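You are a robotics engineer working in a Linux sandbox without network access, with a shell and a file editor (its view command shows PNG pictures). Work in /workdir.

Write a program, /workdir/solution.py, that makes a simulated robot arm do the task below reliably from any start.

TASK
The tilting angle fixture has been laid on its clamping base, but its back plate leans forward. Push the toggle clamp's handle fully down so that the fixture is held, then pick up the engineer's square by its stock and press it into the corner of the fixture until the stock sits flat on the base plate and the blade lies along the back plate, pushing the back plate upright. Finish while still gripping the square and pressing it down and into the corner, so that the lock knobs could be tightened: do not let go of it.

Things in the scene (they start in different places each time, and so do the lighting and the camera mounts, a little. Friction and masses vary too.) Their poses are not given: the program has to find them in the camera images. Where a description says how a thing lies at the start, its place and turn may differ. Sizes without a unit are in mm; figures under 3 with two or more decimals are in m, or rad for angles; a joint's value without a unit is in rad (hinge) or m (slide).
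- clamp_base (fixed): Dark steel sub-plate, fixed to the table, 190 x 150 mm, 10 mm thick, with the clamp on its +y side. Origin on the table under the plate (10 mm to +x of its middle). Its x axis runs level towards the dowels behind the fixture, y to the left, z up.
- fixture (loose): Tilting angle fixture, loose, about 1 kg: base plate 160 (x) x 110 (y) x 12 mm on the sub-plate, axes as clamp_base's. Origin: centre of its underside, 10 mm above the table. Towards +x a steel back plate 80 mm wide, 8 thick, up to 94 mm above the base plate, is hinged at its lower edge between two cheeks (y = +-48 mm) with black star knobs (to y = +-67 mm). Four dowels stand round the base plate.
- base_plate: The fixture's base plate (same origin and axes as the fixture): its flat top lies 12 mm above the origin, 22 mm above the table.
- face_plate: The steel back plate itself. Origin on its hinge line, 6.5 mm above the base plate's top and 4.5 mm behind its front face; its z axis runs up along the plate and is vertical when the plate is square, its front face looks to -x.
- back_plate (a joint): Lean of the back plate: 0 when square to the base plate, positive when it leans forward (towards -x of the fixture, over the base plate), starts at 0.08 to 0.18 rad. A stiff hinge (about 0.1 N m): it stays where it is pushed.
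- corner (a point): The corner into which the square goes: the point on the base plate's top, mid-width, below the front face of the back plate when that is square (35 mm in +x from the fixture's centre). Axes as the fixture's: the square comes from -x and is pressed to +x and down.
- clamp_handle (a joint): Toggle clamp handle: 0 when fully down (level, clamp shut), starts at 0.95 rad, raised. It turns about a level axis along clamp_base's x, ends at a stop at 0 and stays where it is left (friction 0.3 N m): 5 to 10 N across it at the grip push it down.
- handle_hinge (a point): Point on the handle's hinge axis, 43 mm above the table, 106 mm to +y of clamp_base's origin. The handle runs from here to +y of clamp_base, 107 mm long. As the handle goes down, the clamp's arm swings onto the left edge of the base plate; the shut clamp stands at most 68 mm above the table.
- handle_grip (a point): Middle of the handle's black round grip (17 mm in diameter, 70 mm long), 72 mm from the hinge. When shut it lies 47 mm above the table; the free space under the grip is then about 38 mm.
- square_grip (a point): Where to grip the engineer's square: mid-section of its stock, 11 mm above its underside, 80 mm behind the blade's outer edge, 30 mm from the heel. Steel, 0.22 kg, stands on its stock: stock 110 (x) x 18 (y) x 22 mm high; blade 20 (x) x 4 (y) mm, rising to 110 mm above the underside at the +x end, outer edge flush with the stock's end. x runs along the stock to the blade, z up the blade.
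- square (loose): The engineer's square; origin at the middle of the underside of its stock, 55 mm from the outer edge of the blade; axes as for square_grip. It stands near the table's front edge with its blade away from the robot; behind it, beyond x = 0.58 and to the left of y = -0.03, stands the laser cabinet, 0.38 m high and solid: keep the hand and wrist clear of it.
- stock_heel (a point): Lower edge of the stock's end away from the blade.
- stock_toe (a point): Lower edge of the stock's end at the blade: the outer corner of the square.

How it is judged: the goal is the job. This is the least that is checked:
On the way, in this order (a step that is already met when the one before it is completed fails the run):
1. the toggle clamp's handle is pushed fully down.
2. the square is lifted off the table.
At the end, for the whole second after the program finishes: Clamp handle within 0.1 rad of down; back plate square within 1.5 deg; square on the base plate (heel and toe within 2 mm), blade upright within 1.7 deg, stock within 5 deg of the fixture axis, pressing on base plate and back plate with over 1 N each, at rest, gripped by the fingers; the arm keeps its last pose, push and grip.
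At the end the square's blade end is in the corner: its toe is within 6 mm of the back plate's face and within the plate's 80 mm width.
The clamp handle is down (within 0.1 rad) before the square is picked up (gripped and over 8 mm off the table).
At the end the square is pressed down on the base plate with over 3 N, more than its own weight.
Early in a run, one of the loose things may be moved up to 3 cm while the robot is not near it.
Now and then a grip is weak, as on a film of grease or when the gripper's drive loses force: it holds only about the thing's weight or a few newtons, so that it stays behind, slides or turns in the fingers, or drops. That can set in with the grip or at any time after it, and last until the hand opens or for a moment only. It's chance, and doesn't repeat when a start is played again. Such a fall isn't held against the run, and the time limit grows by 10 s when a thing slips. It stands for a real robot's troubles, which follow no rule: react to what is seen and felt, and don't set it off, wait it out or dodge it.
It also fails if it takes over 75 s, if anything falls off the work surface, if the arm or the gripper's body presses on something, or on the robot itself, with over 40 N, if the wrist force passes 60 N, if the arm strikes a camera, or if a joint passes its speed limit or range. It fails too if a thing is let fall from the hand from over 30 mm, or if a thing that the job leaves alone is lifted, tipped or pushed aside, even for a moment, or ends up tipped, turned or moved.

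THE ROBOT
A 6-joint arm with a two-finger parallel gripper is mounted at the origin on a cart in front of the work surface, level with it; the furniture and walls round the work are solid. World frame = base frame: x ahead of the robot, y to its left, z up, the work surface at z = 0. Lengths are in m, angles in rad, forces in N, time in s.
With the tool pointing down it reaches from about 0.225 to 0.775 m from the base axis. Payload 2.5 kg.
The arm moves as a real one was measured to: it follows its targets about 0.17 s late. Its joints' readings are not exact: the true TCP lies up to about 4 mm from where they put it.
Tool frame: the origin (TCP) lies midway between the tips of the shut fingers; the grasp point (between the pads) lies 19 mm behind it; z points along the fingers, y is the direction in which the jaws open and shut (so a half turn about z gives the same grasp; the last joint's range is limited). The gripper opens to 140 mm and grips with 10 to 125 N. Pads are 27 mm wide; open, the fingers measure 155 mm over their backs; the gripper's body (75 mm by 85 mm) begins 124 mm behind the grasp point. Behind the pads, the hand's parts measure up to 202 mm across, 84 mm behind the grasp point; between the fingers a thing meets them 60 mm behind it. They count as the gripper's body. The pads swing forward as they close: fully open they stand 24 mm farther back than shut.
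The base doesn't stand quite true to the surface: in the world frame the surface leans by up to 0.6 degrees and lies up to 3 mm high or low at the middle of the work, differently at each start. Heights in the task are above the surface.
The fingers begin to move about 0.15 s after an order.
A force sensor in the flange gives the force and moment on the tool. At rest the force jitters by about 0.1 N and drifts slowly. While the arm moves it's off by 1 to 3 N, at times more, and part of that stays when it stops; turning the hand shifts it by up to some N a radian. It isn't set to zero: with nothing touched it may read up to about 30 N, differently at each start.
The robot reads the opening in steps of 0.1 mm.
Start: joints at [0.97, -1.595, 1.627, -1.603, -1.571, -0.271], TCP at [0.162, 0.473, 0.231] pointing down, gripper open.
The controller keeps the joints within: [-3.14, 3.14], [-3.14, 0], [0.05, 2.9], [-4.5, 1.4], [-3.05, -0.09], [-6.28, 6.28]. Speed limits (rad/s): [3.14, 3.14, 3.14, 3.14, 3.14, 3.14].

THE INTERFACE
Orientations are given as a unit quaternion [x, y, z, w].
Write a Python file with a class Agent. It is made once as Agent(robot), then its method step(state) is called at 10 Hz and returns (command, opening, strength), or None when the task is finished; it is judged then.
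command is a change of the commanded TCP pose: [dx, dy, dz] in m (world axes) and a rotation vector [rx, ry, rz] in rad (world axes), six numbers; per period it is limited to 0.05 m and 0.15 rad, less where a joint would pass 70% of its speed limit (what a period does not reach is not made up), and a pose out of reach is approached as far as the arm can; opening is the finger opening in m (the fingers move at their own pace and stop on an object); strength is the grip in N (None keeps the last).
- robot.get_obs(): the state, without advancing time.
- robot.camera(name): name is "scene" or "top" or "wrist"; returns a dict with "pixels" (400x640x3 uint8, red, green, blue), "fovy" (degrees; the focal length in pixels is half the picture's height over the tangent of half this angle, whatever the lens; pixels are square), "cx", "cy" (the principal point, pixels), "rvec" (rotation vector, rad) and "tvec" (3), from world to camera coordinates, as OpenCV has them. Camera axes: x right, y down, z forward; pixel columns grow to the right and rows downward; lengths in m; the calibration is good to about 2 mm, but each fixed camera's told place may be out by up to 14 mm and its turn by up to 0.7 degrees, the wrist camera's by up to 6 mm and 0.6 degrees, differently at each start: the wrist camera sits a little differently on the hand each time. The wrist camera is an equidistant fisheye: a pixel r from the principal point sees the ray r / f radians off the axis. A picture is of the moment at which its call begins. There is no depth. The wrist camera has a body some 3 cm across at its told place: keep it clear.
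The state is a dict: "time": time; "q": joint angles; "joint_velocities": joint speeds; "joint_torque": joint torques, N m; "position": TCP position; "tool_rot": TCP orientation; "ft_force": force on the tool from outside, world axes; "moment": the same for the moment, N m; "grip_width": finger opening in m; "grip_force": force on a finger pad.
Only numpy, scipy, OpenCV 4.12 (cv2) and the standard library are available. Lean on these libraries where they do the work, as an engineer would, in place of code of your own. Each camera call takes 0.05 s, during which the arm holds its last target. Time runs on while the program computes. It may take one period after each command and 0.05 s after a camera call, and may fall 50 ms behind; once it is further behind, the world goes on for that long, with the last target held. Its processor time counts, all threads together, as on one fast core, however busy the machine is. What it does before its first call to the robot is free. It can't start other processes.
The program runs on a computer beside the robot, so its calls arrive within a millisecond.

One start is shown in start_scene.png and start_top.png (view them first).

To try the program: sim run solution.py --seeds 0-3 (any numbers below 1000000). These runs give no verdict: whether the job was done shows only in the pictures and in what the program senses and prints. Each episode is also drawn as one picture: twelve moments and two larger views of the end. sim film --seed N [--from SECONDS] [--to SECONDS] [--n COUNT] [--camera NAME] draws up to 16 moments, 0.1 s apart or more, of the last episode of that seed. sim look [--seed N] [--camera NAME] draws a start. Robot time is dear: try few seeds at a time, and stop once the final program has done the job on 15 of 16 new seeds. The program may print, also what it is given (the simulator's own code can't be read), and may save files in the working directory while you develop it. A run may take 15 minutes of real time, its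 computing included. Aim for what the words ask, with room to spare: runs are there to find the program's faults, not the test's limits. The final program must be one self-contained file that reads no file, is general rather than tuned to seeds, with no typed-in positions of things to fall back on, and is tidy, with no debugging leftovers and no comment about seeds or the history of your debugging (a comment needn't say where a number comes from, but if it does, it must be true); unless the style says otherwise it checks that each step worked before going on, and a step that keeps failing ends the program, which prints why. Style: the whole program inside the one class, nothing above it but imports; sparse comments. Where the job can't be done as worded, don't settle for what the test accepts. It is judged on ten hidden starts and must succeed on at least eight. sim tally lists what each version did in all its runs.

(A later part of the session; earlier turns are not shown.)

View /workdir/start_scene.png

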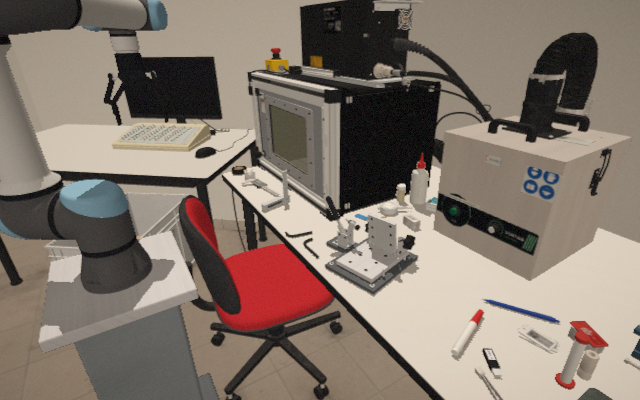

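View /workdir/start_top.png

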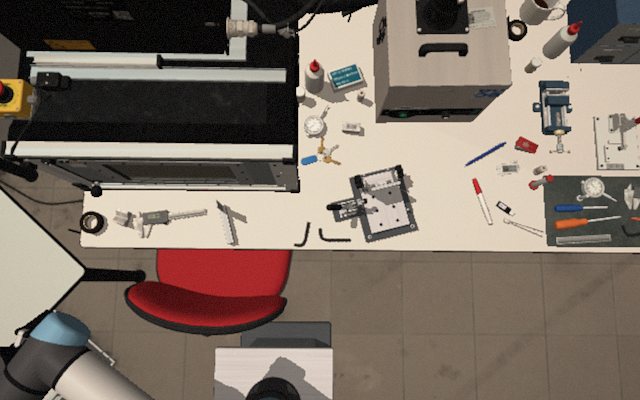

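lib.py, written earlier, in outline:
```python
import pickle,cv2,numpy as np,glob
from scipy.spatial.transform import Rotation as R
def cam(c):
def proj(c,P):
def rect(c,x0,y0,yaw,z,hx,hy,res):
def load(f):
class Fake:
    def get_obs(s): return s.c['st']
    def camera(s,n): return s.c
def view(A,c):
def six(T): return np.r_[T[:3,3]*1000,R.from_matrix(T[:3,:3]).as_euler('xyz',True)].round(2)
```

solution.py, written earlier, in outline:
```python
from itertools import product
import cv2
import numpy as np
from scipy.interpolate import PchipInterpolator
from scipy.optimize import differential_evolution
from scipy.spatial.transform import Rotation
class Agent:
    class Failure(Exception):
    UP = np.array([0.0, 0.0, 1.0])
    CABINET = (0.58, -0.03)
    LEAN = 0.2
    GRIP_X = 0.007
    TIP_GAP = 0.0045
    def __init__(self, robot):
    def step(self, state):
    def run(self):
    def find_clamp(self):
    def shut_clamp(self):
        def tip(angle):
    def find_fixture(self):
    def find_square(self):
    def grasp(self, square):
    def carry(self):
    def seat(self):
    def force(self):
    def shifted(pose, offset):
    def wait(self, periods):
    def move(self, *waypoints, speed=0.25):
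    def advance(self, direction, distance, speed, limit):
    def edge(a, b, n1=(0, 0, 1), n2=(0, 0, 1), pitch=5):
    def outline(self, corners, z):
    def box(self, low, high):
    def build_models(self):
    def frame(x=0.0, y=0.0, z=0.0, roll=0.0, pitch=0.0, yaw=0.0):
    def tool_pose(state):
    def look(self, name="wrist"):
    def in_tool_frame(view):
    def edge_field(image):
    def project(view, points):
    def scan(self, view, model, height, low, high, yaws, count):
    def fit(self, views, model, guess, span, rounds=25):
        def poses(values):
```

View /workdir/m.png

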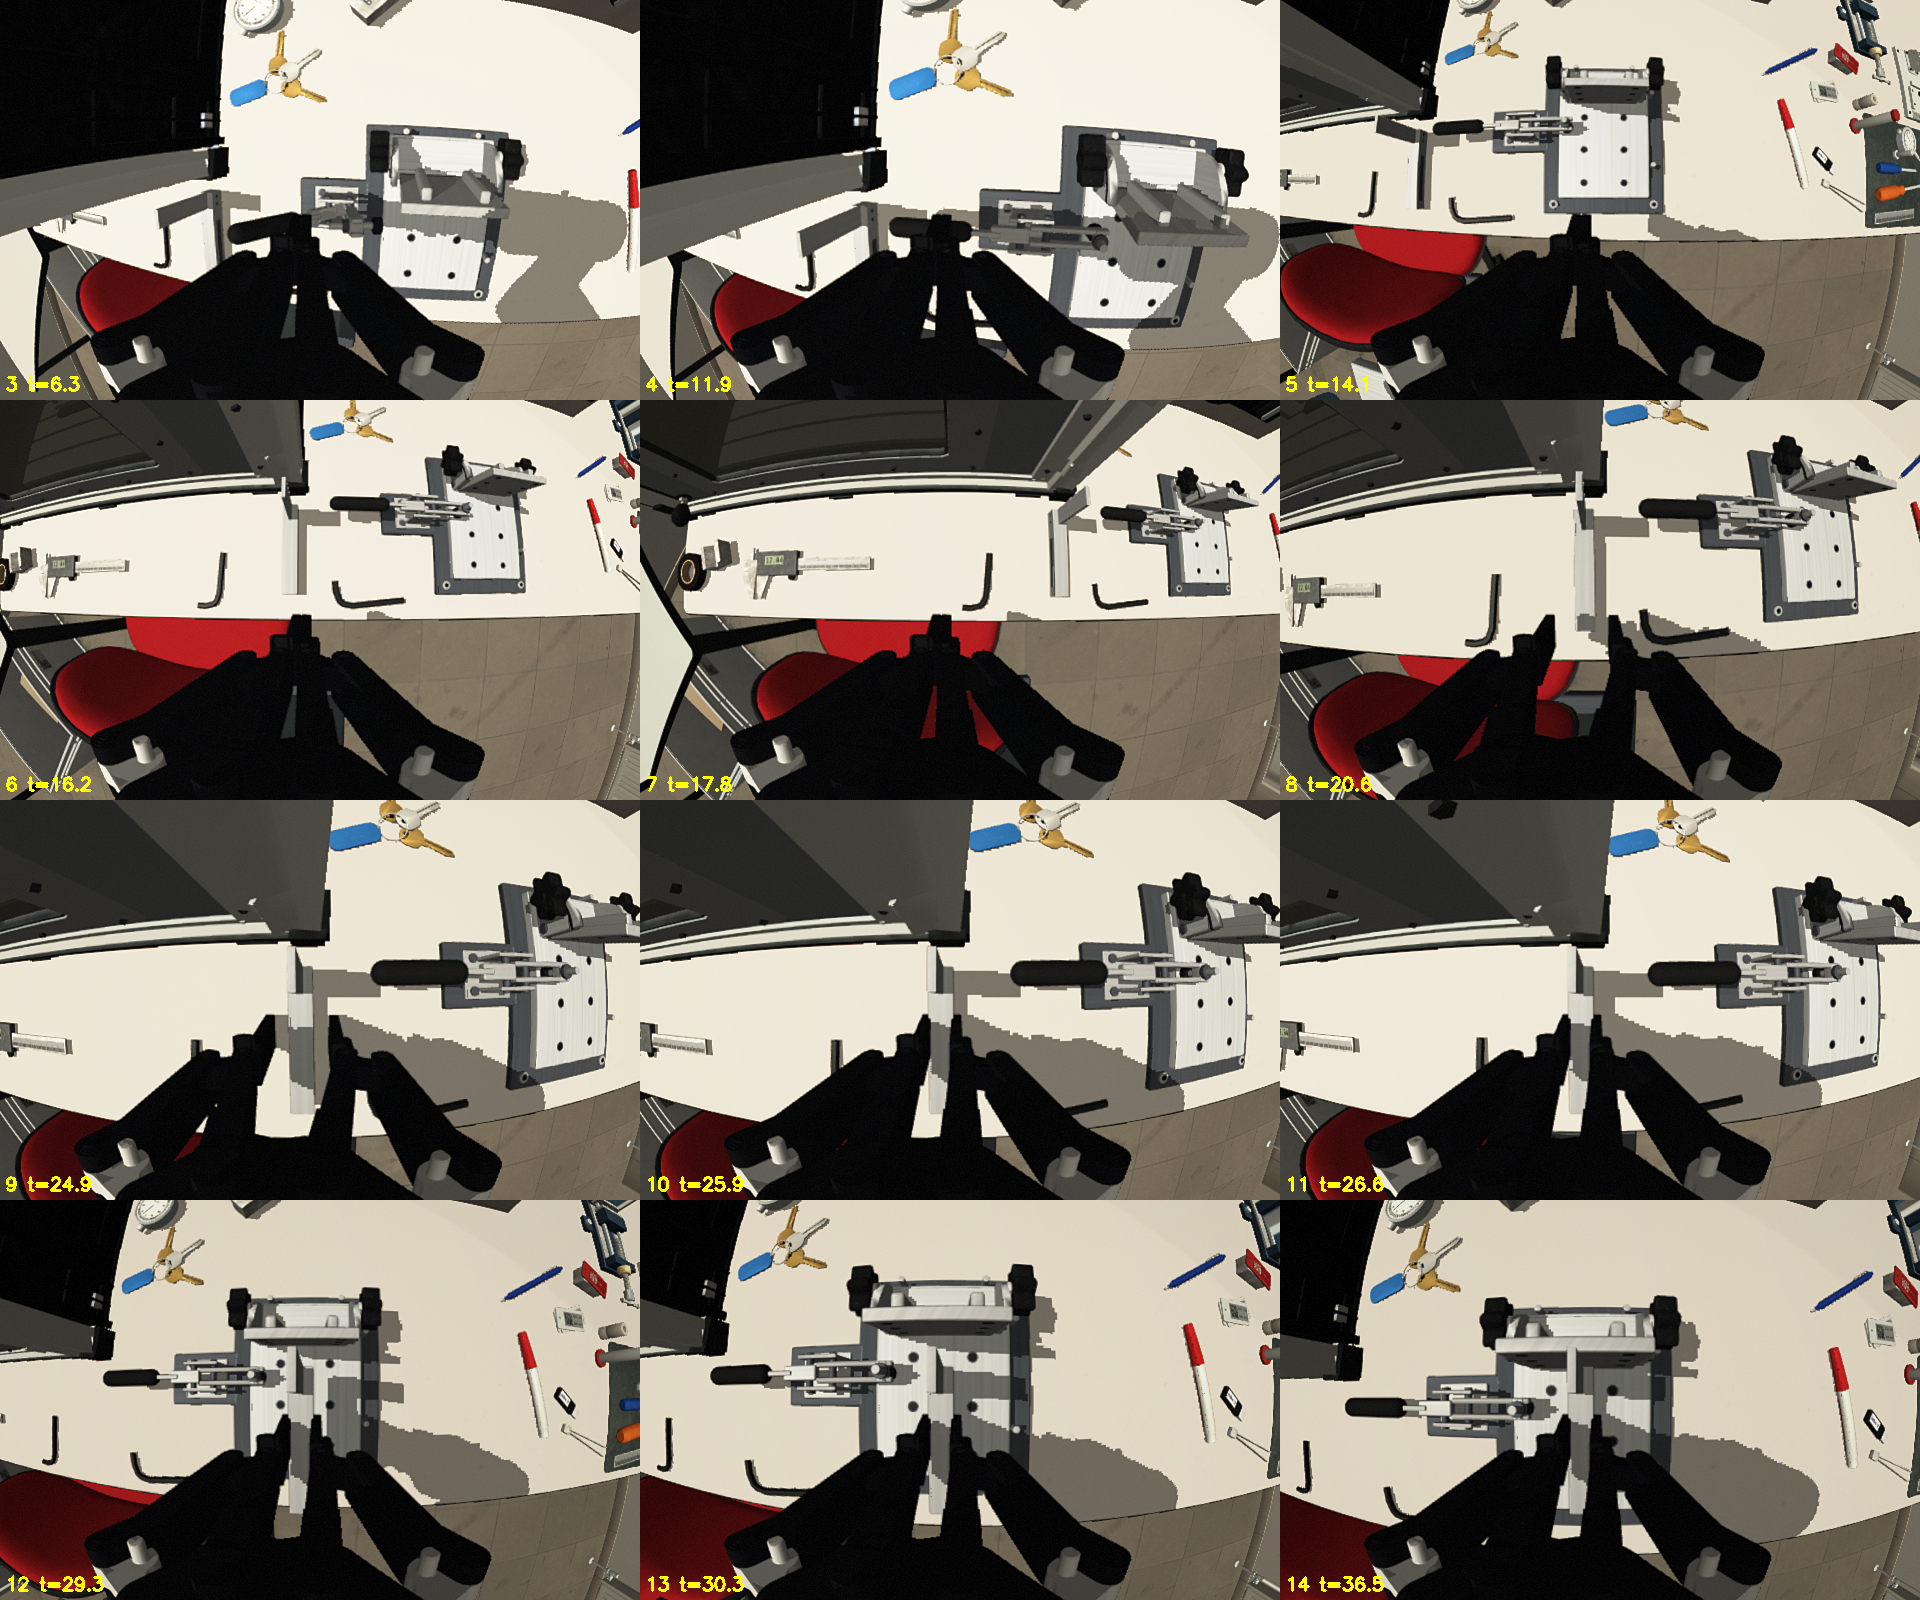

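```bash
cd /workdir; cat > a4.py <<'E'
from lib import *
import solution,sys
A=solution.Agent(None); n=sys.argv[1]
vars(A).update(pickle.load(open(f'd/v_{n}.pkl','rb')))
S,log=load(f'd/r_{n}.pkl')
ims=[]
m=A.square[(A.square[:,0,0]>0.024)|(A.square[:,0,0]<-0.054)]
for t in map(int,sys.argv[2:]):
    v=A.in_tool_frame(view(A,S[t]))
    p,s=A.fit([v],m,A.held,(.008,.003,.008,0,.1,0),40)
    print(t,six(np.linalg.inv(A.held)@p),round(s,2))
    ims.append(np.vstack([draw(A,v,[(m,p)],4.5,(300,850))]))
cv2.imwrite('m.png',np.hstack(ims))
E
python3 a4.py 62897 10 11 12 13 14 15
```

View /workdir/m.png

```text
10 [ 0.83  0.17 -1.07 -0.   -0.64 -0.  ] 0.44
11 [ 0.12  0.17 -2.87 -0.   -0.24 -0.  ] 0.42
12 [-0.92  0.15 -5.05 -0.    0.76 -0.  ] 0.49
13 [ 0.06  0.15 -2.91 -0.   -0.04 -0.  ] 0.39
14 [ 0.23 -0.09 -2.84 -0.   -0.54 -0.  ] 0.39
15 [ 0.13 -0.03 -3.11 -0.   -0.3  -0.  ] 0.35
```

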